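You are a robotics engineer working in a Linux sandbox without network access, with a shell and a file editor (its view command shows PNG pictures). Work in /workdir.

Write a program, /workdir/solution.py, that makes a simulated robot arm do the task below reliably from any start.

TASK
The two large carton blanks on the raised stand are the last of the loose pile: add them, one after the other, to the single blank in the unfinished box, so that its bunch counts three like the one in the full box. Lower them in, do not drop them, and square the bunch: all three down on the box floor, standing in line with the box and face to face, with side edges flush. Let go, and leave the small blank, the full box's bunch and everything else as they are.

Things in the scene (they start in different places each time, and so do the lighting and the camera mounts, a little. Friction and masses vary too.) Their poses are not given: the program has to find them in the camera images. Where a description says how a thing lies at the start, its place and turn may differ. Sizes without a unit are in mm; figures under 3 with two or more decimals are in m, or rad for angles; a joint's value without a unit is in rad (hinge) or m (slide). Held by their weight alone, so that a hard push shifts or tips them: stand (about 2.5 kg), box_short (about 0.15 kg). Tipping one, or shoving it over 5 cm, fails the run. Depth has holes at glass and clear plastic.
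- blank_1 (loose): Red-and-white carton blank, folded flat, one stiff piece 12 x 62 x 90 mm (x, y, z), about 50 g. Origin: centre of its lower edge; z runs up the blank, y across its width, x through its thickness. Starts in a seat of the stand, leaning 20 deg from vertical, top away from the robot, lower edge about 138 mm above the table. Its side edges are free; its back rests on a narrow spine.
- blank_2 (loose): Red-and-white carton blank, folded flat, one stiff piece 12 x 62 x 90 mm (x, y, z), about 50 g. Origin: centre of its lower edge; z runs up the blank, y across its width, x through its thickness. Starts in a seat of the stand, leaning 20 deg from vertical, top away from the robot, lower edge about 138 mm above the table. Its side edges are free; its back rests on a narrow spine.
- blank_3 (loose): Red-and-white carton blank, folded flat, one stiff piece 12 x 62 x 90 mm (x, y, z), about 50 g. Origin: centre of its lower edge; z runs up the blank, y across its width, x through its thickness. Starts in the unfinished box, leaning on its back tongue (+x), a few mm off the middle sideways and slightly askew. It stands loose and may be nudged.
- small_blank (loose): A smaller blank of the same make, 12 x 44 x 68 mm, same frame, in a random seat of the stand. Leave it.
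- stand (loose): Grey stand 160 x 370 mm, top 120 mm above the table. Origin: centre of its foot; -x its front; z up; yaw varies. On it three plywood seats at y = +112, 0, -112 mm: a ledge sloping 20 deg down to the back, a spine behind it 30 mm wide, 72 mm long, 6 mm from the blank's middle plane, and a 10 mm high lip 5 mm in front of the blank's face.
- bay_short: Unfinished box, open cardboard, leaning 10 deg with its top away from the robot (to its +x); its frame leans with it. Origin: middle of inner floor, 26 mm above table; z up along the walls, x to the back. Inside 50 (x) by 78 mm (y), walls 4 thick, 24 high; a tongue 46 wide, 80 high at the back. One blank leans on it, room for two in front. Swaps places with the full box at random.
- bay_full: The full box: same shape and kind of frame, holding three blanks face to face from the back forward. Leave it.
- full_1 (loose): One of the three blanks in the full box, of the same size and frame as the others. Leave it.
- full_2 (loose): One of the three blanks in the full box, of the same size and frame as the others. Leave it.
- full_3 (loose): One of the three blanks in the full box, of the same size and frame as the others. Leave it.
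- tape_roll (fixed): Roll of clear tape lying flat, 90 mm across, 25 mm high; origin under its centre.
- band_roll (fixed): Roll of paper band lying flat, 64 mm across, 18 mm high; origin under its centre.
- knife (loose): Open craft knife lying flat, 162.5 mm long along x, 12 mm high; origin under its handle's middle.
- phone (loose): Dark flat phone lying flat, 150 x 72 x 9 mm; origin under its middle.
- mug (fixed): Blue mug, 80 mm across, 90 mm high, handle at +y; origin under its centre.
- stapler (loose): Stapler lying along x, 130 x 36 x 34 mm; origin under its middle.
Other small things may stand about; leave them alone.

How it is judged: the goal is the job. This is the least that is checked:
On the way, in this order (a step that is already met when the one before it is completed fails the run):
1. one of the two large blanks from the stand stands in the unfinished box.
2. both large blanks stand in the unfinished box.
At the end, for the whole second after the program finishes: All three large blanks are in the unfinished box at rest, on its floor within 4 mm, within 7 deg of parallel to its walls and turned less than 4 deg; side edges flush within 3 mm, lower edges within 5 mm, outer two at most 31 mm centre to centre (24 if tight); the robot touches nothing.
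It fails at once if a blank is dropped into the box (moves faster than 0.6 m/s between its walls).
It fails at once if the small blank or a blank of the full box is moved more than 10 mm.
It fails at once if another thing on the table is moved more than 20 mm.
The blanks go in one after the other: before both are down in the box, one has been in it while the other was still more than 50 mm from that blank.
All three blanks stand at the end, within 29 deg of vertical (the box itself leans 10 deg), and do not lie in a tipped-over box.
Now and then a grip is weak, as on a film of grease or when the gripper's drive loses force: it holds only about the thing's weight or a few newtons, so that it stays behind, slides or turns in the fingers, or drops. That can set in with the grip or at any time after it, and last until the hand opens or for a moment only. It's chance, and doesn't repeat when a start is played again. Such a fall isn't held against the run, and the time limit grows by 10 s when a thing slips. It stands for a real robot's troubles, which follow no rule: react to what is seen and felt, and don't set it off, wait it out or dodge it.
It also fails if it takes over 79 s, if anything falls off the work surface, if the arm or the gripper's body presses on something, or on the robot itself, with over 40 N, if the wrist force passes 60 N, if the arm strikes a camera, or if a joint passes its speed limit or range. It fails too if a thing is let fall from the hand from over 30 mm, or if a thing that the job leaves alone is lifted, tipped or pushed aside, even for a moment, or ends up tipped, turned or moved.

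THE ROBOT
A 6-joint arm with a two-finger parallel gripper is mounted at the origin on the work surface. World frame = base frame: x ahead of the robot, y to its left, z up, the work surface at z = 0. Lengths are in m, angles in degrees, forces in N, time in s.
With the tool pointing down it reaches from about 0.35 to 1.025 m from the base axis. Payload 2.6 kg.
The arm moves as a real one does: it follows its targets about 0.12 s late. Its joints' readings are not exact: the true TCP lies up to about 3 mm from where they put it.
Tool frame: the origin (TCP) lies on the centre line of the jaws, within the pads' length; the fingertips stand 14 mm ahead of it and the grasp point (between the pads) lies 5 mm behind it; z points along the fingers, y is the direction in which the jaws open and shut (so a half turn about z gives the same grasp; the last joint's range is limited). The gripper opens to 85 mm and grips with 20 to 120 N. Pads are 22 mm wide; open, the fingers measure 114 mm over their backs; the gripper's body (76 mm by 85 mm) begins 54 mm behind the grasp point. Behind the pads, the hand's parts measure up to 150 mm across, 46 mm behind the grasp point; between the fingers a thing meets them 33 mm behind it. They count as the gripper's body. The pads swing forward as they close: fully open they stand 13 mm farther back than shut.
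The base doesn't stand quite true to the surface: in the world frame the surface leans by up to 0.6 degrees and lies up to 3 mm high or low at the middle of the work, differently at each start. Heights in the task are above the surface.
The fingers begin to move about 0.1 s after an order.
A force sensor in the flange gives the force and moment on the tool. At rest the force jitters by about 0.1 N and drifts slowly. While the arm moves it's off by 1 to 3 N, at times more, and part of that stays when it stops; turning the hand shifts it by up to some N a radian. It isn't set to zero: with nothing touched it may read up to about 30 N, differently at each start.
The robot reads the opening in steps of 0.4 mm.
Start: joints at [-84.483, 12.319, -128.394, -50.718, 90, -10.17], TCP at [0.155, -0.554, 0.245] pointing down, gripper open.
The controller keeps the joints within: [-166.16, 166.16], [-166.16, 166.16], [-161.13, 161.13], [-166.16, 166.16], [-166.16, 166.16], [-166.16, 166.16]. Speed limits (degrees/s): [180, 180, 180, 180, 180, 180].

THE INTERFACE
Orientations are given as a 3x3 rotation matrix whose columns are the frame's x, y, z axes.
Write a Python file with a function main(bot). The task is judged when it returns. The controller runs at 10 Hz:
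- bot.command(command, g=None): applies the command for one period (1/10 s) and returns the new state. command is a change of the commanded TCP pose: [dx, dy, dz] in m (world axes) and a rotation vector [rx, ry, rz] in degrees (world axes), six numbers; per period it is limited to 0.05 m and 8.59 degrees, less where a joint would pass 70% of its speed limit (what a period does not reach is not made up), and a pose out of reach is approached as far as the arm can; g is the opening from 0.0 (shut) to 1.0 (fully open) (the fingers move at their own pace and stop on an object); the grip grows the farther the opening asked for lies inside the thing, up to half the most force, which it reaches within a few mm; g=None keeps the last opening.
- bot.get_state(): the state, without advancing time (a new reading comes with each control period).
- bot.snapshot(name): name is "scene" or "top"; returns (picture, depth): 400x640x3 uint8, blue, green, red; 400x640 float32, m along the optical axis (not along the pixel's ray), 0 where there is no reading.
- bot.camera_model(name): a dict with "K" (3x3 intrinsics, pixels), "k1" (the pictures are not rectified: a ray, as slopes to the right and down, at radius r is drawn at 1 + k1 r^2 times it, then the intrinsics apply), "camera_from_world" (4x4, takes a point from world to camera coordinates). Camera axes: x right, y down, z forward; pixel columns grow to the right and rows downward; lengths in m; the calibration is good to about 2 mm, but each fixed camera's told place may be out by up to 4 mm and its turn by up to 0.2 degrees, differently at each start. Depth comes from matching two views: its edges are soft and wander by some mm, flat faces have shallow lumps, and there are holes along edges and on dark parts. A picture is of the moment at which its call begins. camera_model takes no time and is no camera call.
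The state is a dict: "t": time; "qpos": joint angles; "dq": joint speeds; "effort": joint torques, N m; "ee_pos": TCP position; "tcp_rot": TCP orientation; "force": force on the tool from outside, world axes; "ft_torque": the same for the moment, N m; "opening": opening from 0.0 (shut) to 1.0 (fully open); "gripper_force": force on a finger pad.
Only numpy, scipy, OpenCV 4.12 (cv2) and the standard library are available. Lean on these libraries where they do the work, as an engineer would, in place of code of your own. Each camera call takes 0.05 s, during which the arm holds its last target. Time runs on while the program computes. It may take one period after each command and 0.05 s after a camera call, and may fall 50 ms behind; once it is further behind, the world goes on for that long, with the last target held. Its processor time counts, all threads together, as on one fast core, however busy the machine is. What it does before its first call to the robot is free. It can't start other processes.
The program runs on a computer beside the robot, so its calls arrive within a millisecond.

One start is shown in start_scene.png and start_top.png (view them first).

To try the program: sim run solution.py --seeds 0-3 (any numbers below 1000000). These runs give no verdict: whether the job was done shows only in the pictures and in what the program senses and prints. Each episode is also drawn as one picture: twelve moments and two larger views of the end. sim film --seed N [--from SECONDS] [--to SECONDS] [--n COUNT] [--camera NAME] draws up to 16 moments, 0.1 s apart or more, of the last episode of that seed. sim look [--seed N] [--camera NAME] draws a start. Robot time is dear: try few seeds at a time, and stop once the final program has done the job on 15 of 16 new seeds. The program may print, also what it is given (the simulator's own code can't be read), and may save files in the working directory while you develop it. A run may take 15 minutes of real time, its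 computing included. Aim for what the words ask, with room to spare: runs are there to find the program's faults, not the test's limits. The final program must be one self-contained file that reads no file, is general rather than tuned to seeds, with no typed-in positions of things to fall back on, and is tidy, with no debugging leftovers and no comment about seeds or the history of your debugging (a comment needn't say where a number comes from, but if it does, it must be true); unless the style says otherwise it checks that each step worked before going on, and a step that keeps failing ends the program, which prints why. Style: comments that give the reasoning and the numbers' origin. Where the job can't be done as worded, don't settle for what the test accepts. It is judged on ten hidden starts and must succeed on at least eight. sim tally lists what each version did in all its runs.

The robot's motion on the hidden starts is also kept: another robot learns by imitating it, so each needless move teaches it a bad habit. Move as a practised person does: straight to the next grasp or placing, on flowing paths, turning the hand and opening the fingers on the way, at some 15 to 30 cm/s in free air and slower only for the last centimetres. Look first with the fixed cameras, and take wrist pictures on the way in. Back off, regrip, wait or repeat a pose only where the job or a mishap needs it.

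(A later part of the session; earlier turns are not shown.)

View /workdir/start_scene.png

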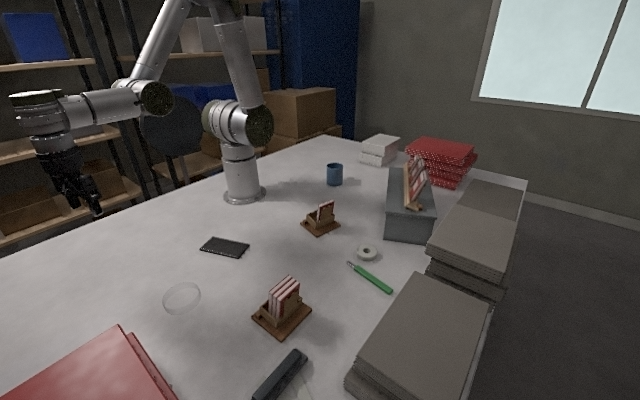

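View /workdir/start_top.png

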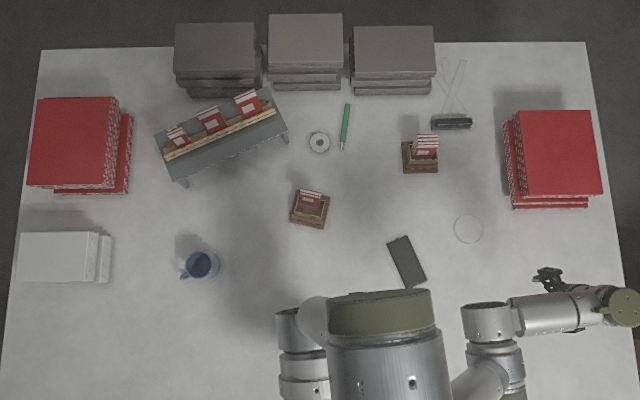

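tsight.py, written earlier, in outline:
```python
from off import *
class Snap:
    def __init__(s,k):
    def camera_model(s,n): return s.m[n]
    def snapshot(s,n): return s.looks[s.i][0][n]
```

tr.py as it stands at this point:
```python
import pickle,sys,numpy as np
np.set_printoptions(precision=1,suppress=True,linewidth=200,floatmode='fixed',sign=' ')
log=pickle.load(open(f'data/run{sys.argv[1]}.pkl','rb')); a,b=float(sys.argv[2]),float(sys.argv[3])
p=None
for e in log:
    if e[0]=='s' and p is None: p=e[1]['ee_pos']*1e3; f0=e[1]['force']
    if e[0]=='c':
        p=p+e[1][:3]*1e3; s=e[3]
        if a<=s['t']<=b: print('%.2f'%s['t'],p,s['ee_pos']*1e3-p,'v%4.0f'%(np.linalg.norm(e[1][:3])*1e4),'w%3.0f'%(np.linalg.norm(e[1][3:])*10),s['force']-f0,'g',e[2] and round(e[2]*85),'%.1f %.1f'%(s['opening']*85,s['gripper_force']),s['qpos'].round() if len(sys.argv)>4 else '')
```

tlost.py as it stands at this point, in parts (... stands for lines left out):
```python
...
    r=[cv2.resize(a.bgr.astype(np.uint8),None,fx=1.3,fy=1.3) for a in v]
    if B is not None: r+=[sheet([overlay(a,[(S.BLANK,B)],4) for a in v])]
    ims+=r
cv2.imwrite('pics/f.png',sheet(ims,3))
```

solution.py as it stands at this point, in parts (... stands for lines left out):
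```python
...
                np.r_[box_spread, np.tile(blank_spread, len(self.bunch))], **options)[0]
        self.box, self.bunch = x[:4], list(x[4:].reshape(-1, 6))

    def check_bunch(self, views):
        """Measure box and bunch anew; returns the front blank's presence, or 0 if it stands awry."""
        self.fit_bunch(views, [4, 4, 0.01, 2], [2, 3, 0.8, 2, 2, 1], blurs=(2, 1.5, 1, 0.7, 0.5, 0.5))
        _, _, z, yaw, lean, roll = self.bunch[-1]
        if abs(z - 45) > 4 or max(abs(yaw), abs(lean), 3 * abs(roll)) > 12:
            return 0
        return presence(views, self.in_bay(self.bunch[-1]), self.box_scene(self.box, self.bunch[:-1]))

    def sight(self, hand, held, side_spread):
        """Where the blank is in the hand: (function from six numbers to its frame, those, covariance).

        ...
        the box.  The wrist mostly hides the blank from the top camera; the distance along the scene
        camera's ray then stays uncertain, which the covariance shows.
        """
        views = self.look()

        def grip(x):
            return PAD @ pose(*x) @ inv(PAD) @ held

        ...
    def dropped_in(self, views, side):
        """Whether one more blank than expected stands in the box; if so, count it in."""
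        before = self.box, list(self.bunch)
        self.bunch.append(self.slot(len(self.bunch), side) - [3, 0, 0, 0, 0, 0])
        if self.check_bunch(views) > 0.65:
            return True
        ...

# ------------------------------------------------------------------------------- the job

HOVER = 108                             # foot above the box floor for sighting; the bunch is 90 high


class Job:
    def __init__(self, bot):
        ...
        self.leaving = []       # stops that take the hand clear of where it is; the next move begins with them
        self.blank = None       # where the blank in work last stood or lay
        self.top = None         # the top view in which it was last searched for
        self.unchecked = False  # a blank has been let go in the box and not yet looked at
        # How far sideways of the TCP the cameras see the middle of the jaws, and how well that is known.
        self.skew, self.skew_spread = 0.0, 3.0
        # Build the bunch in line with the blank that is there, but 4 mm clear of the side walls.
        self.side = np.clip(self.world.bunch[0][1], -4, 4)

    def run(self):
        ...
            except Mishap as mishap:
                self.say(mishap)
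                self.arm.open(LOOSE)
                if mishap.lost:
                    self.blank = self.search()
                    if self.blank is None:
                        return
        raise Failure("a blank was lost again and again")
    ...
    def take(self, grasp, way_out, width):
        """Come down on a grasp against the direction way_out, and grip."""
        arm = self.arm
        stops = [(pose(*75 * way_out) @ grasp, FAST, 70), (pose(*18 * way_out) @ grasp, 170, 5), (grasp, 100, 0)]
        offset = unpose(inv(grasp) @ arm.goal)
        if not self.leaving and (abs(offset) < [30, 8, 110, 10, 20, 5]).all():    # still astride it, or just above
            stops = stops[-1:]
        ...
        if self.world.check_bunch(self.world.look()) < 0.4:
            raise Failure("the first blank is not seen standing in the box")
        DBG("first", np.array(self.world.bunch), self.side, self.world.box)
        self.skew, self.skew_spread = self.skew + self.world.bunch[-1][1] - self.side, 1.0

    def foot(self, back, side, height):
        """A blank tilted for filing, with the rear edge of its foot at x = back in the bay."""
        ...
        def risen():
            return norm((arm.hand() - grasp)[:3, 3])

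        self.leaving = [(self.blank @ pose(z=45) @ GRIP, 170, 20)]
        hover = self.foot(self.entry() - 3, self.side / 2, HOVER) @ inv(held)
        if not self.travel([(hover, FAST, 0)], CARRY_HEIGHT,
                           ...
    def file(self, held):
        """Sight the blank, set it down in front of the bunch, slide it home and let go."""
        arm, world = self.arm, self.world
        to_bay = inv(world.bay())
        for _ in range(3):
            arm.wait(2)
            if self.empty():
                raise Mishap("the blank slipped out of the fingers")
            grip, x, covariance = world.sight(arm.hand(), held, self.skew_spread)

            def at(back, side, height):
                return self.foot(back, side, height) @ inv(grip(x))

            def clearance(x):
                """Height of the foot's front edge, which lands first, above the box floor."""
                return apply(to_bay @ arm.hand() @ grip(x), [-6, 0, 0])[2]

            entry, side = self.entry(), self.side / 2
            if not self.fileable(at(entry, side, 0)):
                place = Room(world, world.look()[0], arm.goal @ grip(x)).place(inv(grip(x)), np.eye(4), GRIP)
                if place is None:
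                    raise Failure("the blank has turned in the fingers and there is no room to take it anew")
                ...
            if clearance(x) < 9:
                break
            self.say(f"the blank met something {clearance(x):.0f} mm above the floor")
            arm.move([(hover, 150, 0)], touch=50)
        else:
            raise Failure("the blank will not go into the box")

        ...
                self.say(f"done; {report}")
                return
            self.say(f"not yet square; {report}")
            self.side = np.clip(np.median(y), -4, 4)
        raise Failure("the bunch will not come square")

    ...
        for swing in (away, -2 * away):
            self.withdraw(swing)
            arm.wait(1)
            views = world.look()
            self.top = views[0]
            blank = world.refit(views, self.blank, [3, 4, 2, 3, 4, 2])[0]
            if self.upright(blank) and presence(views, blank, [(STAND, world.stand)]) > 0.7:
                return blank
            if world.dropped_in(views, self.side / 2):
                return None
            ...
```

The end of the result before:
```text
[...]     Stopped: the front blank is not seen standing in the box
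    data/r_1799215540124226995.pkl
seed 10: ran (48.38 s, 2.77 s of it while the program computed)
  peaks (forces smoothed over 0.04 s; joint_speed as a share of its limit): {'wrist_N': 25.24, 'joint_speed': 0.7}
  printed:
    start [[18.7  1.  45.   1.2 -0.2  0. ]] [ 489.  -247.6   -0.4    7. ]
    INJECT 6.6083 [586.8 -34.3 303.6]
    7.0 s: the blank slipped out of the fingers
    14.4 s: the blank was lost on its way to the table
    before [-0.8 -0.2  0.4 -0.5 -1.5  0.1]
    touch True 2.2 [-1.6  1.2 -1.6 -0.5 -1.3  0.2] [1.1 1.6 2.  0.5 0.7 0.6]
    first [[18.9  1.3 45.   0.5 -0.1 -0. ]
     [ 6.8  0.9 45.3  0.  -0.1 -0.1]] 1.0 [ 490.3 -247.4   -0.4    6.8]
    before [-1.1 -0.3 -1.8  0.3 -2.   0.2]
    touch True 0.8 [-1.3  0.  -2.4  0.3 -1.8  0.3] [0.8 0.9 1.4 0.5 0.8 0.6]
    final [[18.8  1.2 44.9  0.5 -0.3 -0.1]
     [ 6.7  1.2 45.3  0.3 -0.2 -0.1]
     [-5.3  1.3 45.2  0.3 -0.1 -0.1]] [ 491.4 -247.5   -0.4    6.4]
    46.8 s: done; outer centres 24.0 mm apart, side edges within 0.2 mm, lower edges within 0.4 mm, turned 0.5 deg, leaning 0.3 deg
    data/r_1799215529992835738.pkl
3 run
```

```bash
cd /workdir; export OMP_NUM_THREADS=1 OPENBLAS_NUM_THREADS=1; cat > looks.py <<'E'
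from tsight import *
ims=[]
b=Snap(sys.argv[1]); w=S.World(b)
for i in range(len(b.looks)):
    b.i=i; v=w.look(); r=[]
    for a in v:
        u,vv=a.project(w.bay()[:3,3]+[0,0,50]).astype(int); im=cv2.copyMakeBorder(a.bgr.astype(np.uint8),60,60,60,60,0)[vv:vv+120,u:u+120]; r.append(cv2.resize(im,None,fx=3,fy=3,interpolation=cv2.INTER_CUBIC))
    r=np.vstack(r); cv2.putText(r,'%d t=%.1f'%(i,b.looks[i][1]['t'] if b.looks[i][1] else 0),(5,20),0,.7,(0,255,255),2); ims.append(r)
cv2.imwrite('pics/f.png',sheet(ims,5))
E
python looks.py 8; cp pics/f.png pics/g.png; python tlost.py 5; python tr.py 8 10 26 | awk 'NR%3==0'
```

View /workdir/pics/g.png

View /workdir/pics/f.png

```text
5 (array([599.6,  -0.2,   5.2, -86.9, -89.5,  -6.3]), array([ 1., -0.,  0.])) [np.float64(17.1), np.float64(17.5), np.float64(13.9), np.float64(15.7), np.float64(17.4), np.float64(17.3), np.float64(15.2), np.float64(15.2)]
10.21 [ 596.3   66.8  297.7] [-0.7 12.0  5.9] v 128 w 64 [ 6.9  4.1 -1.6] g 78 78.2 0.0 
10.51 [ 598.1   22.2  289.9] [-0.2 15.1  6.5] v 151 w 76 [ 6.7  2.3 -1.4] g 78 78.2 0.0 
10.81 [599.8 -22.0 279.9] [  0.1  14.5   7.8] v 151 w 76 [ 5.3  0.3 -1.0] g 78 78.2 0.0 
11.11 [601.5 -64.1 263.2] [  0.2  13.6  10.3] v 152 w 75 [ 3.5  0.0 -1.8] g 78 78.2 0.0 
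11.41 [ 603.0 -103.6  238.7] [  1.6  11.8  15.1] v 157 w 74 [ 2.2 -0.2 -1.4] g 78 78.2 0.0 
11.71 [ 604.4 -139.6  206.0] [  2.3   9.9  18.3] v 166 w 72 [-0.0 -0.1 -1.6] g 78 78.2 0.0 
12.01 [ 605.7 -171.3  164.7] [  3.2   7.4  21.4] v 178 w 69 [-1.1  1.6 -1.8] g 78 78.2 0.0 
12.31 [ 606.8 -199.7  117.7] [  4.2   5.6  22.4] v 184 w 67 [-1.8  3.5 -1.0] g 78 78.2 0.0 
12.61 [ 607.5 -219.4   66.4] [  4.2   0.3  22.7] v 184 w 32 [-2.8  4.3 -2.2] g 78 78.2 0.0 
12.91 [ 607.6 -221.1   19.7] [ 1.3 -2.5 14.9] v 126 w  0 [-1.8  5.1 -3.1] g 78 78.2 0.0 
13.21 [ 607.6 -221.1    7.4] [ 1.0 -2.6  2.5] v   0 w  0 [-2.4  5.2 -2.8] g 54 78.2 0.0 
13.51 [ 606.1 -222.2   12.8] [ 2.6 -3.7 -1.3] v  47 w  0 [ 0.1  6.9 -0.2] g 54 60.1 65.9 
13.81 [ 606.9 -221.4   61.5] [ -0.5  -5.2 -21.8] v 236 w  0 [-0.8  5.1 -3.3] g 54 60.1 64.8 
14.11 [ 607.5 -221.2  143.9] [  0.2  -6.5 -26.3] v 275 w  0 [-3.5  5.8 -2.8] g 54 60.1 64.8 
14.41 [ 607.6 -221.1  226.4] [ -2.0  -4.6 -27.7] v 275 w  0 [-1.9  5.3 -3.2] g 54 60.1 64.8 
14.71 [ 615.1 -229.8  295.2] [ -7.7  -0.9 -19.6] v 184 w 49 [-3.1  4.6 -2.6] g 54 60.1 64.9 
15.01 [ 634.9 -252.5  311.5] [-11.7   3.0   3.2] v 107 w 84 [-3.6  3.7  0.1] g 54 60.1 64.8 
15.31 [ 655.9 -276.8  311.5] [-12.1   3.3   5.4] v 107 w 84 [-1.8  5.5 -0.6] g 54 60.1 64.8 
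15.61 [ 675.9 -299.8  296.6] [-10.9   2.0  15.9] v 141 w 72 [-0.6  6.5  2.0] g 54 60.1 64.9 
15.91 [ 683.9 -309.0  229.1] [-5.2 -3.5 33.2] v 272 w 12 [ 0.9  5.7  0.9] g 54 60.1 64.9 
16.21 [ 683.9 -309.1  146.6] [-2.4 -6.7 36.4] v 275 w  0 [-0.5  5.5  1.9] g 54 60.1 64.9 
16.51 [ 683.9 -309.1   78.8] [-3.5 -6.4 24.2] v 168 w  0 [-0.7  6.8  0.7] g 54 60.1 64.9 
16.81 [ 683.9 -309.1   65.1] [-1.9 -5.4  4.9] v   0 w  0 [-0.6  5.8  1.5] g 54 60.1 64.9 
17.11 [ 684.4 -308.7   60.8] [ 1.2 -3.9  8.4] v  37 w  0 [-0.2  6.4  1.9] g 54 60.1 64.9 
17.41 [ 682.9 -309.9   50.1] [ 0.7 -2.3  5.0] v  15 w  0 [-0.0  6.1  1.4] g 54 60.1 64.9 
17.71 [ 683.0 -311.4   47.4] [ 1.7 -1.5  5.5] v  14 w  0 [-0.6  6.6  1.4] g 54 60.1 64.9 
18.01 [ 682.6 -310.9   42.3] [ 0.8 -4.6  6.5] v  16 w  0 [-1.2  6.8  5.4] g 54 60.1 65.2 
18.31 [ 682.9 -310.8   45.4] [ 0.9 -4.6  2.1] v   4 w  0 [-0.3  5.9  1.1] g 78 72.5 0.0 
18.61 [ 685.6 -306.0   58.8] [-2.1 -9.4 -6.9] v 104 w  0 [-0.1  6.2  1.6] g 85 84.9 0.0 
18.91 [ 699.2 -283.7  110.8] [ -8.8 -15.2 -19.9] v 212 w  0 [-0.6  5.6 -0.2] g 85 84.9 0.0 
19.21 [ 706.5 -271.3  164.8] [ -1.9  -5.7 -16.5] v 170 w 32 [-1.6  7.0  0.9] g 85 84.9 0.0 
19.51 [ 700.4 -281.7  228.2] [  2.4   2.0 -20.8] v 220 w 54 [ 0.2  5.1  1.5] g 85 84.9 0.0 
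19.81 [ 692.9 -294.4  265.9] [ 3.1  1.1 -2.0] v  81 w 23 [-1.4  4.9  2.2] g 85 84.9 0.0 
20.11 [ 687.2 -304.1  245.0] [  2.5   1.3  20.2] v 138 w 33 [-1.2  4.6  1.1] g 85 84.9 0.0 
20.41 [ 681.2 -314.2  181.2] [  3.5   0.6  35.0] v 228 w 49 [-2.6  3.6  1.1] g 85 84.9 0.0 
20.71 [ 678.8 -318.3  118.7] [ 1.3 -4.3 31.5] v 196 w 21 [-2.1  3.3 -0.5] g 85 84.9 0.0 
21.01 [ 681.0 -314.2   72.1] [ 0.2 -6.9 23.6] v 126 w  0 [-2.3  3.4  0.6] g 85 84.9 0.0 
21.31 [ 681.8 -312.9   59.9] [-1.6 -4.9  4.1] v   0 w  0 [-2.1  3.6 -0.6] g 54 84.9 0.0 
21.61 [ 682.5 -312.9   62.6] [ 0.2 -3.9  1.5] v  29 w  0 [-3.4  3.9  3.0] g 54 60.8 65.7 
21.91 [ 680.4 -313.1  108.2] [  3.3  -4.3 -17.8] v 193 w 17 [-2.3  3.6 -0.4] g 54 60.8 64.9 
22.21 [ 666.0 -314.5  167.1] [  9.5  -0.8 -18.2] v 212 w 59 [-1.7  1.1 -1.2] g 54 60.8 64.9 
22.51 [ 650.1 -316.2  228.5] [  8.6   1.7 -19.6] v 211 w 59 [-0.1  2.6 -1.5] g 54 60.8 64.8 
22.81 [ 628.8 -318.4  286.2] [ 11.4   1.9 -17.4] v 201 w 63 [ 0.9 -0.6 -1.1] g 54 60.8 64.8 
23.11 [ 599.9 -321.4  311.3] [ 14.3   1.2   2.8] v  92 w 30 [ 0.9  0.0 -1.2] g 54 60.8 64.8 
23.41 [ 573.8 -324.1  283.1] [ 13.4   0.9  20.7] v 162 w 73 [ 2.6 -1.1 -0.4] g 54 60.8 64.9 
23.71 [ 551.7 -326.4  238.7] [ 12.0   0.2  27.9] v 166 w 73 [ 4.2  0.2 -0.1] g 54 60.8 64.9 
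24.01 [ 534.9 -328.1  201.2] [ 9.5 -0.1 21.5] v 102 w 45 [ 5.1 -0.3 -1.0] g 54 60.8 64.9 
24.31 [ 531.6 -328.5  193.7] [ 4.6 -1.2 10.3] v   0 w  0 [ 6.7  1.5 -0.7] g 54 60.8 64.9 
24.71 [ 527.0 -330.5  177.9] [ 3.0 -4.4 14.8] v  95 w  2 [ 6.8  1.0 -0.3] g 54 60.8 64.9 
25.01 [ 522.2 -330.0  136.4] [ 2.0 -5.1 19.4] v 143 w  0 [ 6.8  1.3 -0.6] g 54 60.8 64.9 
25.31 [ 518.2 -330.4  111.5] [ 0.5 -4.4  8.9] v  53 w  0 [ 6.8  1.6 -1.0] g 54 60.8 64.9 
25.61 [ 515.6 -330.8   96.0] [ 1.5 -4.2  9.6] v  51 w  0 [ 6.2  1.5 -1.0] g 54 60.8 64.9 
25.91 [ 514.6 -331.1   91.0] [ 0.9 -4.0  5.4] v  14 w  0 [ 6.2  1.6 -0.6] g 54 60.8 64.9
```

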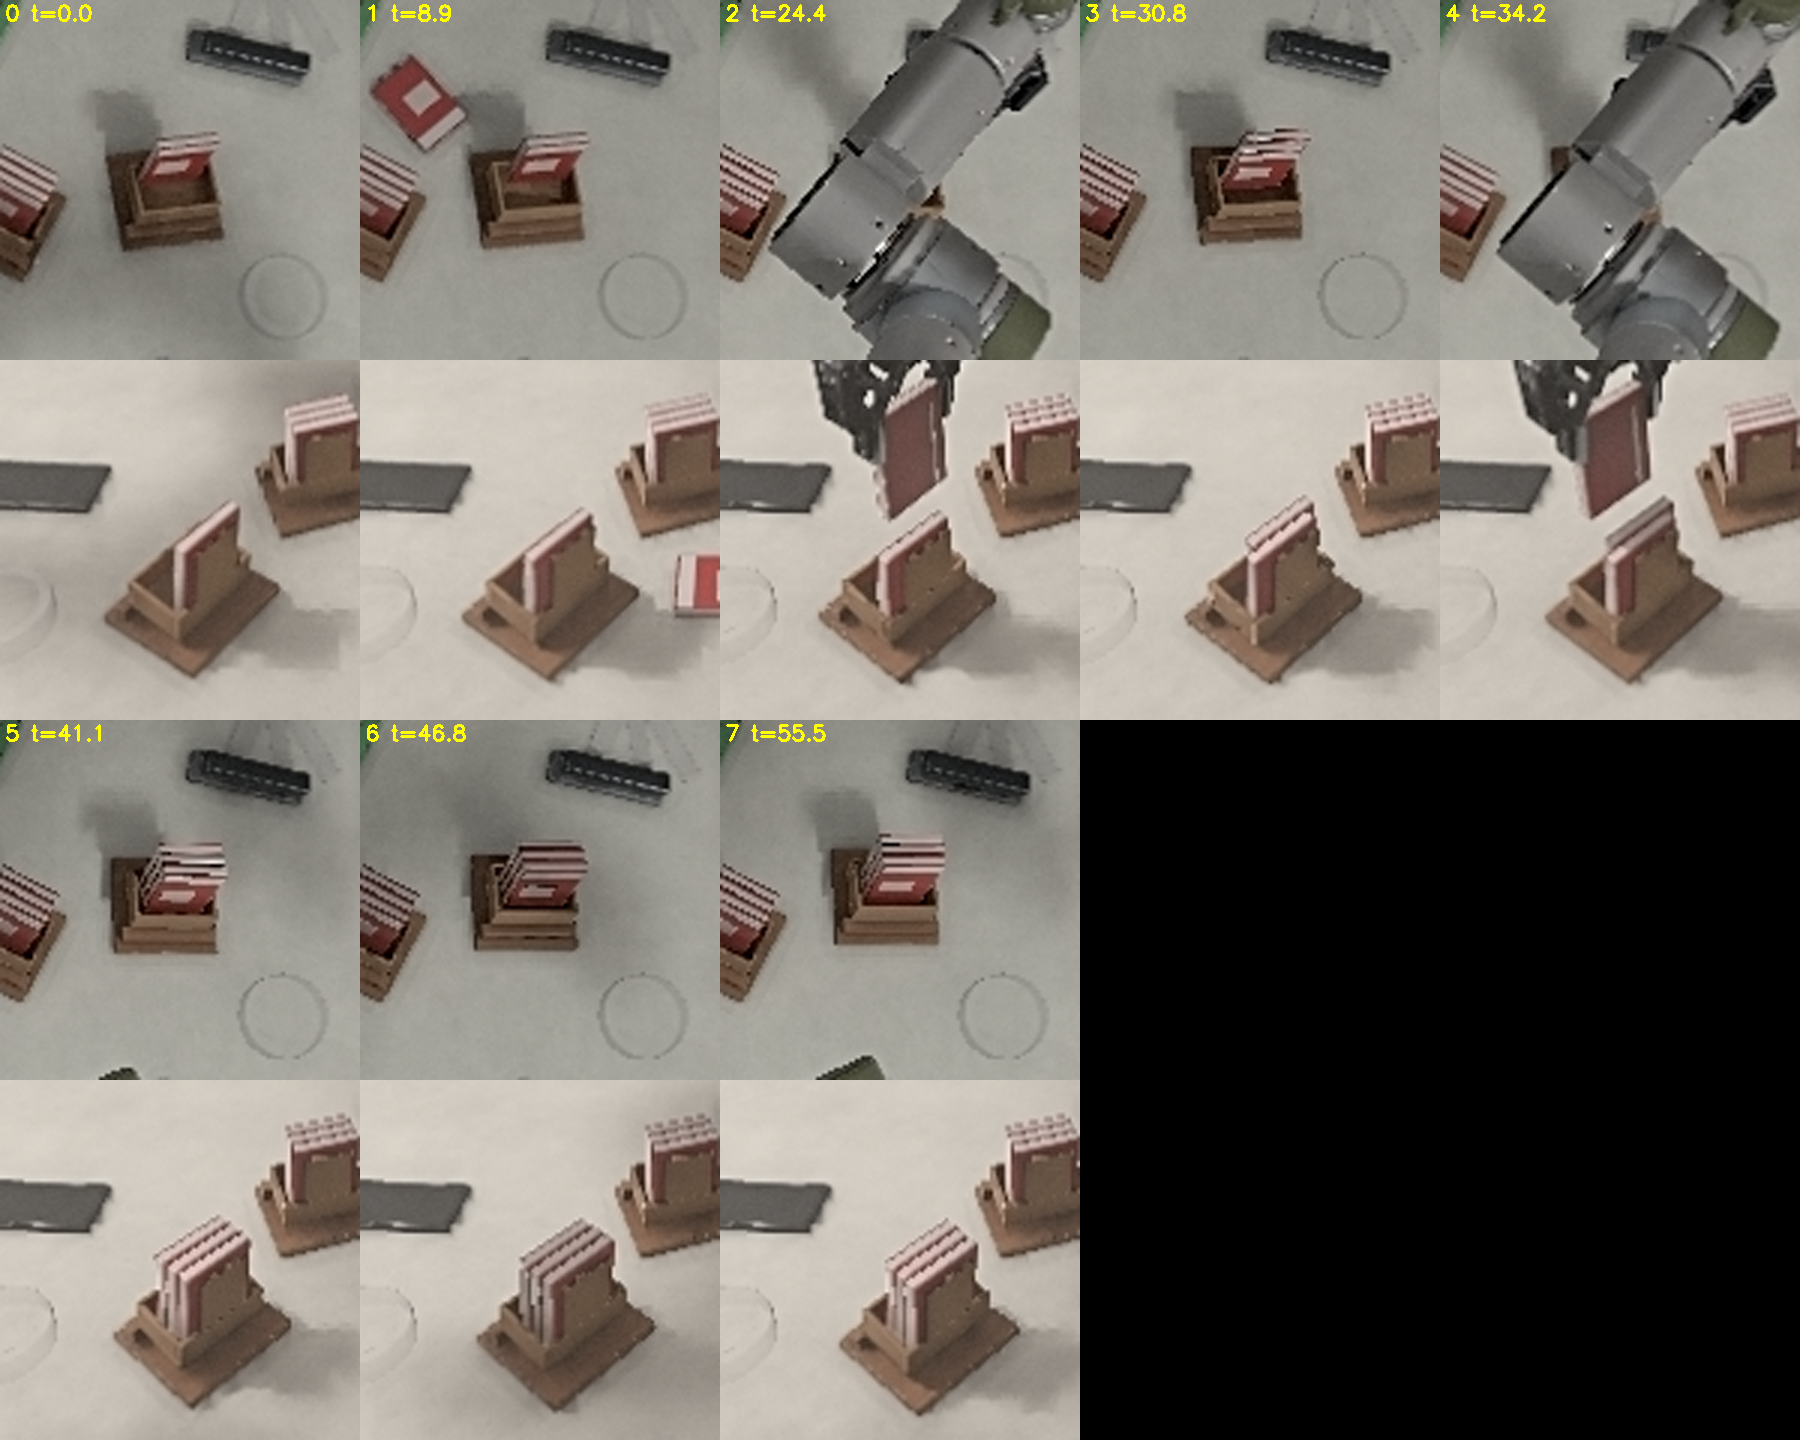

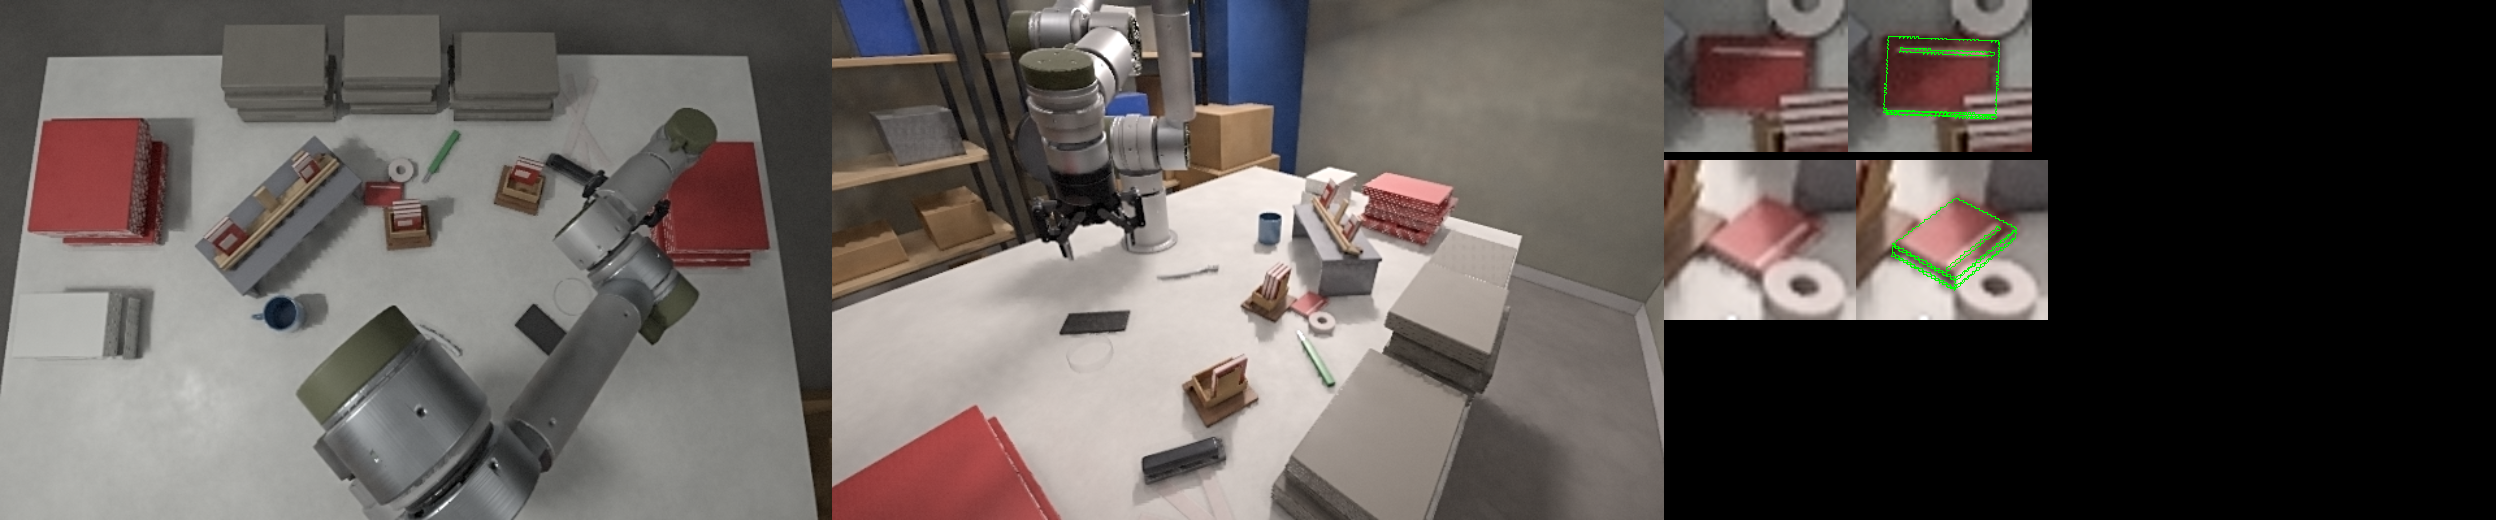

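```bash
cd /workdir; export OMP_NUM_THREADS=1 OPENBLAS_NUM_THREADS=1; python - <<'E'
s=open('solution.py').read()
def rep(a,b):
    global s
    assert a in s,a
    s=s.replace(a,b)
def between(a,b,new):
    global s
    i=s.index(a); j=s.index(b,i); s=s[:i]+new+s[j:]
between("    def check_bunch(self","        _, _, z, yaw",'''    def track_box(self, views):
        """Follow the box, which is light, as one piece with its bunch."""
        self.box = fit(views, lambda x: self.box_scene(x, self.bunch), self.box, [10, 10, 0.01, 6],
                       blurs=(3, 2, 2, 1.5, 1))[0]

    def check_bunch(self, views):
        """Measure box and bunch anew; returns the front blank's presence, or 0 if it stands awry."""
        self.bunch = [self.slot(k, blank[1]) for k, blank in enumerate(self.bunch)]
        self.track_box(views)       # first, or the stripes of the bunch may match one blank off
        self.fit_bunch(views, [2, 2, 0.01, 1.5], [2, 3, 0.8, 2, 2, 1], blurs=(1.5, 1, 0.7, 0.5, 0.5))
''')
rep("self.slot(len(self.bunch), side) - [3, 0, 0, 0, 0, 0])","self.slot(len(self.bunch), side))")
rep('''    def sight(self, hand, held, side_spread):''','''    def sight(self, views, hand, held, side_spread):''')
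rep('''        views = self.look()

        def grip(x)''','''        def grip(x)''')
rep('''        to_bay = inv(world.bay())
''','')
rep("apply(to_bay @ arm.hand()","apply(inv(world.bay()) @ arm.hand()")
rep('''            grip, x, covariance = world.sight(arm.hand(), held, self.skew_spread)
''','''            views = world.look()
            if self.disturbed:
                world.track_box(views)
            grip, x, covariance = world.sight(views, arm.hand(), held, self.skew_spread)
''')
rep("Room(world, world.look()[0],","Room(world, views[0],")
rep('''            arm.move([(hover, 150, 0)], touch=50)
''','''            self.disturbed = True
            arm.move([(hover, 150, 0)], touch=50)
''')
rep('''                if mishap.lost:
''','''                if mishap.lost:
                    self.disturbed = True
''')
rep("        self.unchecked = False  #","        self.disturbed = False  # something may have knocked the box\n        self.unchecked = False  #")
rep('''        self.skew, self.skew_spread = self.skew + self.world.bunch[-1][1] - self.side, 1.0
''','''        sides = [blank[1] for blank in self.world.bunch]
        self.skew, self.skew_spread = self.skew + sides[-1] - self.side, 1.0
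        self.side = np.clip(np.mean(sides), -SIDE_ROOM, SIDE_ROOM)
''')
rep("np.clip(self.world.bunch[0][1], -4, 4)","np.clip(self.world.bunch[0][1], -SIDE_ROOM, SIDE_ROOM)")
rep("np.clip(np.median(y), -4, 4)","np.clip(np.median(y), -SIDE_ROOM, SIDE_ROOM)")
rep("        # Build the bunch in line with the blank that is there, but 4 mm clear of the side walls.","        # The bunch is built in line with the blank that is there, so that the pinch has little to shift.")
rep("HOVER = 108                             # foot above the box floor for sighting; the bunch is 90 high\n","HOVER = 108     # foot above the box floor for sighting; the bunch is 90 high\nSIDE_ROOM = 5   # how far off the middle the bunch may be built; the walls allow 8\n")
rep('''        stops = [(pose(*75 * way_out) @ grasp, FAST, 70), (pose(*18 * way_out) @ grasp, 170, 5), (grasp, 100, 0)]
''','''        over = raised(pose(*75 * way_out) @ grasp, 230)     # finish turning above the boxes
        stops = [(over, FAST, 70), (pose(*18 * way_out) @ grasp, 170, 5), (grasp, 100, 0)]
''')
rep("[(self.blank @ pose(z=45) @ GRIP, 170, 20)]","[(raised(self.blank @ pose(z=45) @ GRIP, 230), 170, 20)]")
open('solution.py','w').write(s)
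E
cat > ttrack.py <<'E'
from tsight import *
rng=np.random.default_rng(1); ims=[]
for k,i,n in ((8,3,2),(8,5,3),(8,6,3),(8,7,3),(10,-1,3),(4,-1,3),(1,-1,3)):
    b=Snap(k); w=S.World(b); b.i=i; v=w.look(); box0=w.box.copy()
    if k==8 and i>3: box0=np.array([517.4,-336.6,-2.2,5.5])
    for j in range(3):
        w.box=box0+(rng.uniform(-1,1,4)*[7,7,0,5] if j else 0); w.bunch=[w.slot(q,w.bunch[0][1]) for q in range(n)]; t=time.process_time(); p=w.check_bunch(v)
        print(k,i,round(p,2),w.box,*np.array(w.bunch).T,round(time.process_time()-t,2))
        if j==0 and k==8: ims+=[overlay(a,FITS[-1]['scene'],7) for a in v]
cv2.imwrite('pics/f.png',sheet(ims,2))
E
python ttrack.py;  python tr.py 8 35.5 39.5
```

View /workdir/pics/f.png

```text
8 3 0.89 [ 517.9 -336.7   -2.2    5.4] [19.9  7.3] [-3.4  1.9] [44.7 45. ] [0.2 0.1] [-1.2 -0.5] [ 0.2 -0.5] 0.26
8 3 0.89 [ 517.8 -336.6   -2.2    5.6] [20.1  7.3] [-2.5  1.7] [44.7 45.1] [0.9 0.1] [-1.4 -0.5] [-0.2 -0.6] 0.26
8 3 0.88 [ 517.8 -336.7   -2.2    5.4] [18.9  7.2] [-4.1  1.5] [44.6 45.1] [-0.1  0. ] [ 0.1 -0.3] [ 0.  -0.6] 0.25
8 5 0.89 [ 525.8 -334.    -2.2    1.2] [18.2  6.2 -5.4] [-0.7 -1.7 -2.3] [44.  44.5 45.1] [ 0.5 -0.7 -1.6] [0.3 0.6 0.1] [-0.5  0.2  0.5] 0.31
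8 5 0.89 [ 525.8 -334.1   -2.2    1.1] [18.1  6.1 -5.3] [-0.5 -1.5 -2.2] [44.  44.6 45.1] [ 0.5 -0.7 -1.6] [0.4 0.7 0. ] [-0.4  0.2  0.5] 0.32
8 5 0.89 [ 525.7 -334.    -2.2    1.2] [18.2  6.3 -5.3] [-0.6 -1.5 -2.1] [43.9 44.6 45.1] [ 0.5 -0.7 -1.6] [0.3 0.7 0.1] [-0.5  0.3  0.5] 0.32
8 6 0.89 [ 529.9 -333.9   -2.2    1.8] [19.1  7.2 -4. ] [-0.9 -2.1 -3.8] [45.2 45.  44.7] [-0.  -0.2 -0.4] [ 0.7  0.1 -1.2] [ 0.   0.2 -0.6] 0.3
8 6 0.3 [ 523.4 -333.7   -2.2    1.7] [15.8  4.7 -5. ] [-0.   1.5  0.3] [46.  45.4 44.9] [-0.2 -0.6 -0.9] [-2.5 -3.5 -3.8] [ 0.1 -0.  -0.9] 0.33
8 6 0.89 [ 530.  -334.1   -2.2    1.9] [19.   7.1 -4.2] [-0.8 -1.8 -3.4] [45.2 45.  44.7] [-0.  -0.2 -0.3] [ 0.7  0.1 -1.1] [-0.   0.3 -0.5] 0.35
8 7 0.21 [ 526.6 -334.    -2.2    3.4] [16.4  5.3 -3.2] [-1.2 -0.5 -0.7] [46.7 46.  45.8] [-1.  -1.3 -0.7] [-0.7 -2.2 -3.8] [ 0.5  0.1 -0.3] 0.36
8 7 0.87 [ 535.4 -335.1   -2.2    2. ] [18.8  6.7 -4.5] [-0.8 -1.  -0.4] [44.2 45.6 45.5] [ 0.1 -0.2  0.3] [-0.6  0.9 -0.3] [-0.2  0.1  0. ] 0.34
8 7 0.19 [ 520.3 -331.9   -2.2    3.7] [18.3  7.1 -4.2] [-1.7 -1.1  1.2] [43.5 44.3 43.8] [-0.4 -1.1 -0.7] [ 0.5 -0.5 -2. ] [0.1 0.2 0.2] 0.35
10 -1 0.92 [ 491.4 -247.5   -0.4    6.4] [18.8  6.7 -5.3] [1.2 1.2 1.3] [44.9 45.2 45.2] [0.5 0.3 0.3] [-0.3 -0.1 -0.1] [-0.1  0.  -0.2] 0.32
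10 -1 0.92 [ 491.4 -247.6   -0.4    6.4] [18.8  6.7 -5.3] [1.2 1.2 1.4] [44.9 45.2 45.2] [0.5 0.3 0.3] [-0.3 -0.1 -0.1] [-0.1 -0.  -0.1] 0.32
10 -1 0.92 [ 491.3 -247.6   -0.4    6.3] [18.8  6.7 -5.3] [1.2 1.2 1.4] [44.9 45.2 45.2] [0.6 0.3 0.3] [-0.3 -0.2 -0.1] [-0.1 -0.  -0.1] 0.34
4 -1 0.89 [493.   12.3   3.1   3. ] [17.9  5.9 -5.5] [5.  4.5 3.7] [44.9 45.1 45.2] [-0.1 -0.   0.4] [ 0.  -0.1 -0.8] [ 0.4  0.3 -0.3] 0.26
4 -1 0.89 [493.1  12.3   3.1   3. ] [17.9  5.9 -5.5] [5.  4.4 3.7] [44.8 45.1 45.2] [-0.1  0.   0.4] [ 0.  -0.1 -0.8] [ 0.4  0.3 -0.2] 0.25
4 -1 0.88 [493.1  12.3   3.1   3. ] [17.9  5.9 -5.5] [5.  4.3 3.7] [44.9 45.1 45.2] [-0.1  0.   0.4] [-0.  -0.1 -0.8] [ 0.4  0.3 -0.2] 0.26
1 -1 0.89 [ 545.4 -113.1   -4.2   -6.9] [18.4  6.5 -5.5] [-0.3 -0.5 -0.4] [44.8 45.3 45.3] [0.3 0.3 0.3] [ 0.1 -0.1 -0.1] [-0.1 -0.  -0. ] 0.27
1 -1 0.88 [ 545.4 -113.2   -4.2   -6.9] [18.5  6.5 -5.5] [-0.2 -0.4 -0.3] [44.8 45.3 45.4] [0.3 0.3 0.4] [ 0.1 -0.1 -0.1] [-0.1 -0.1 -0.1] 0.28
1 -1 0.88 [ 545.4 -113.2   -4.2   -6.9] [18.4  6.5 -5.5] [-0.3 -0.5 -0.3] [44.8 45.3 45.4] [0.3 0.3 0.4] [ 0.1 -0.1 -0. ] [-0.2 -0.1 -0.1] 0.31
35.52 [ 512.7 -333.6   98.3] [ 1.2 -4.0  6.6] v  21 w  0 [ 6.6  0.6 -1.1] g 54 60.8 65.2 
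35.62 [ 512.2 -333.7   96.9] [ 1.1 -3.7  5.3] v  16 w  0 [ 6.3  0.6 -1.4] g 54 60.8 65.2 
35.72 [ 511.7 -334.0   95.5] [ 1.3 -3.8  5.5] v  15 w  0 [ 6.1  1.1 -1.0] g 54 60.8 65.2 
35.82 [ 511.2 -334.1   94.0] [ 1.3 -3.9  5.7] v  16 w  0 [ 6.6  0.9 -1.0] g 54 60.8 65.2 
35.92 [ 510.9 -334.1   92.5] [ 1.2 -3.9  5.6] v  15 w  0 [ 6.6  1.4 -1.1] g 54 60.8 65.2 
36.02 [ 510.6 -334.1   91.1] [ 1.0 -3.9  5.4] v  14 w  0 [ 6.5  1.2 -1.0] g 54 60.8 65.2 
36.12 [ 510.4 -334.2   89.8] [ 1.1 -3.9  5.5] v  13 w  0 [ 5.7  2.9  3.0] g 54 60.8 65.7 
36.22 [ 511.6 -333.7   91.9] [ 0.4 -4.7  3.3] v  24 w  0 [ 6.0  3.0  6.4] g 54 60.8 66.1 
36.32 [ 511.6 -332.9   94.2] [ 0.3 -5.6  1.0] v  24 w  2 [ 5.8  2.7  6.1] g 54 60.8 66.1 
36.42 [ 513.5 -332.4   93.8] [-2.1 -5.9  1.4] v  20 w  1 [ 7.7  0.5  5.0] g 54 60.8 65.8 
36.52 [ 515.3 -332.3   92.9] [-3.8 -5.9  2.2] v  20 w  0 [ 6.1  1.5  8.5] g 54 60.8 66.2 
36.62 [ 516.1 -331.9   93.7] [-3.9 -6.5  1.4] v  12 w  0 [ 5.5  0.6  4.6] g 54 60.8 66.1 
36.72 [ 517.3 -331.5   93.9] [-4.6 -6.7  1.1] v  13 w  0 [ 5.5 -0.1  3.2] g 54 60.8 65.7 
36.82 [ 518.4 -331.1   94.1] [-4.3 -5.8  0.8] v  12 w  0 [ 5.9  0.5  0.5] g 54 60.8 65.6 
36.92 [ 518.5 -331.3   94.3] [-2.7 -4.5  0.7] v   3 w  0 [ 5.8  0.9  0.0] g 54 60.8 65.4 
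37.02 [ 518.4 -331.9   94.5] [-1.5 -3.1  0.7] v   7 w  0 [ 5.6  0.9 -1.1] g 54 60.8 65.3 
37.12 [ 517.8 -332.8   94.6] [-0.2 -2.7  1.8] v  11 w  0 [ 5.5  0.8 -1.1] g 54 60.8 65.3 
37.22 [ 517.0 -333.6   94.2] [ 1.2 -2.4  3.2] v  12 w  0 [ 5.9  0.5 -0.8] g 78 60.8 65.3 
37.32 [ 515.9 -334.1   93.4] [ 2.4 -1.9  4.3] v  15 w  0 [ 6.2  0.5 -0.8] g 78 73.6 0.0 
37.42 [ 514.7 -334.7   92.5] [ 3.3 -1.5  5.0] v  16 w  0 [ 6.2  1.7 -1.4] g 78 77.8 0.0 
37.52 [ 514.7 -335.0   91.1] [ 2.9 -2.6  6.8] v  15 w  9 [ 6.0  0.1 -0.7] g 78 78.2 0.0 
37.62 [ 516.6 -334.6   88.5] [-0.6 -3.4  8.3] v  32 w 25 [ 5.2  1.8 -0.3] g 78 78.2 0.0 
37.72 [ 520.0 -334.0   85.8] [-3.8 -6.3  9.4] v  44 w 30 [ 6.1  1.0 -1.0] g 78 78.2 0.0 
37.82 [ 524.3 -332.4   83.3] [-4.6 -7.7  9.8] v  53 w 30 [ 5.3  1.4 -0.2] g 78 78.2 0.4 
37.92 [ 528.5 -330.7   81.1] [-4.5 -8.0  9.4] v  50 w 30 [ 5.8  1.3 -1.0] g 78 78.2 0.0 
38.02 [ 531.8 -329.5   79.5] [-3.6 -7.3  8.4] v  38 w 25 [ 6.1  1.6 -0.7] g 78 78.2 0.0 
38.12 [ 532.9 -329.2   79.0] [-0.9 -6.4  7.5] v  13 w  9 [ 6.9  1.4 -1.0] g 78 78.2 0.0 
38.22 [ 532.6 -329.3   79.0] [ 0.9 -5.8  6.8] v   3 w  0 [ 6.6  0.7 -1.7] g 70 78.2 0.0 
38.32 [ 532.3 -329.5   79.0] [ 0.5 -5.2  5.8] v   4 w  0 [ 6.3  0.6 -1.4] g 65 70.0 0.1 
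38.42 [ 532.2 -329.9   79.3] [-0.2 -4.4  4.4] v   5 w  0 [ 7.0  0.9 -1.2] g 62 65.0 0.1 
38.52 [ 532.5 -330.5   80.0] [-0.1 -3.9  3.8] v   9 w  0 [ 6.6  1.0  0.5] g 59 62.2 13.1 
38.62 [ 532.7 -331.0   80.6] [ 0.3 -3.7  3.4] v   9 w  0 [ 6.7  2.3  4.7] g 59 61.1 65.8 
38.72 [ 532.6 -331.4   81.2] [ 0.3 -3.4  3.0] v   7 w  0 [ 7.2  1.3 -1.6] g 59 61.1 65.3 
38.82 [ 532.6 -331.8   81.7] [ 0.2 -3.0  2.4] v   7 w  0 [ 7.1  1.3 -1.8] g 78 61.1 65.2 
38.92 [ 532.5 -332.1   82.2] [ 0.1 -2.9  2.1] v   6 w  0 [ 6.3  1.1 -1.5] g 78 73.9 0.0 
39.02 [ 532.6 -332.4   82.7] [ 0.3 -2.7  1.7] v   5 w  0 [ 6.5  0.9 -1.5] g 78 77.8 0.0 
39.12 [ 533.8 -332.5   86.2] [-1.1 -2.5 -1.9] v  37 w  0 [ 6.4  1.2 -1.6] g 78 78.2 0.0 
39.22 [ 537.5 -332.4   96.0] [-5.2 -2.4 -9.9] v 105 w  0 [ 5.4  1.3 -3.6] g 78 78.2 0.0 
39.32 [ 543.7 -331.2  111.0] [ -7.9  -5.2 -14.5] v 163 w  0 [ 6.2  1.1 -1.9] g 78 78.2 0.0 
39.42 [ 551.4 -330.0  130.1] [ -9.2  -6.2 -18.0] v 207 w  0 [ 6.3  0.3 -2.4] g 78 78.2 0.0
```

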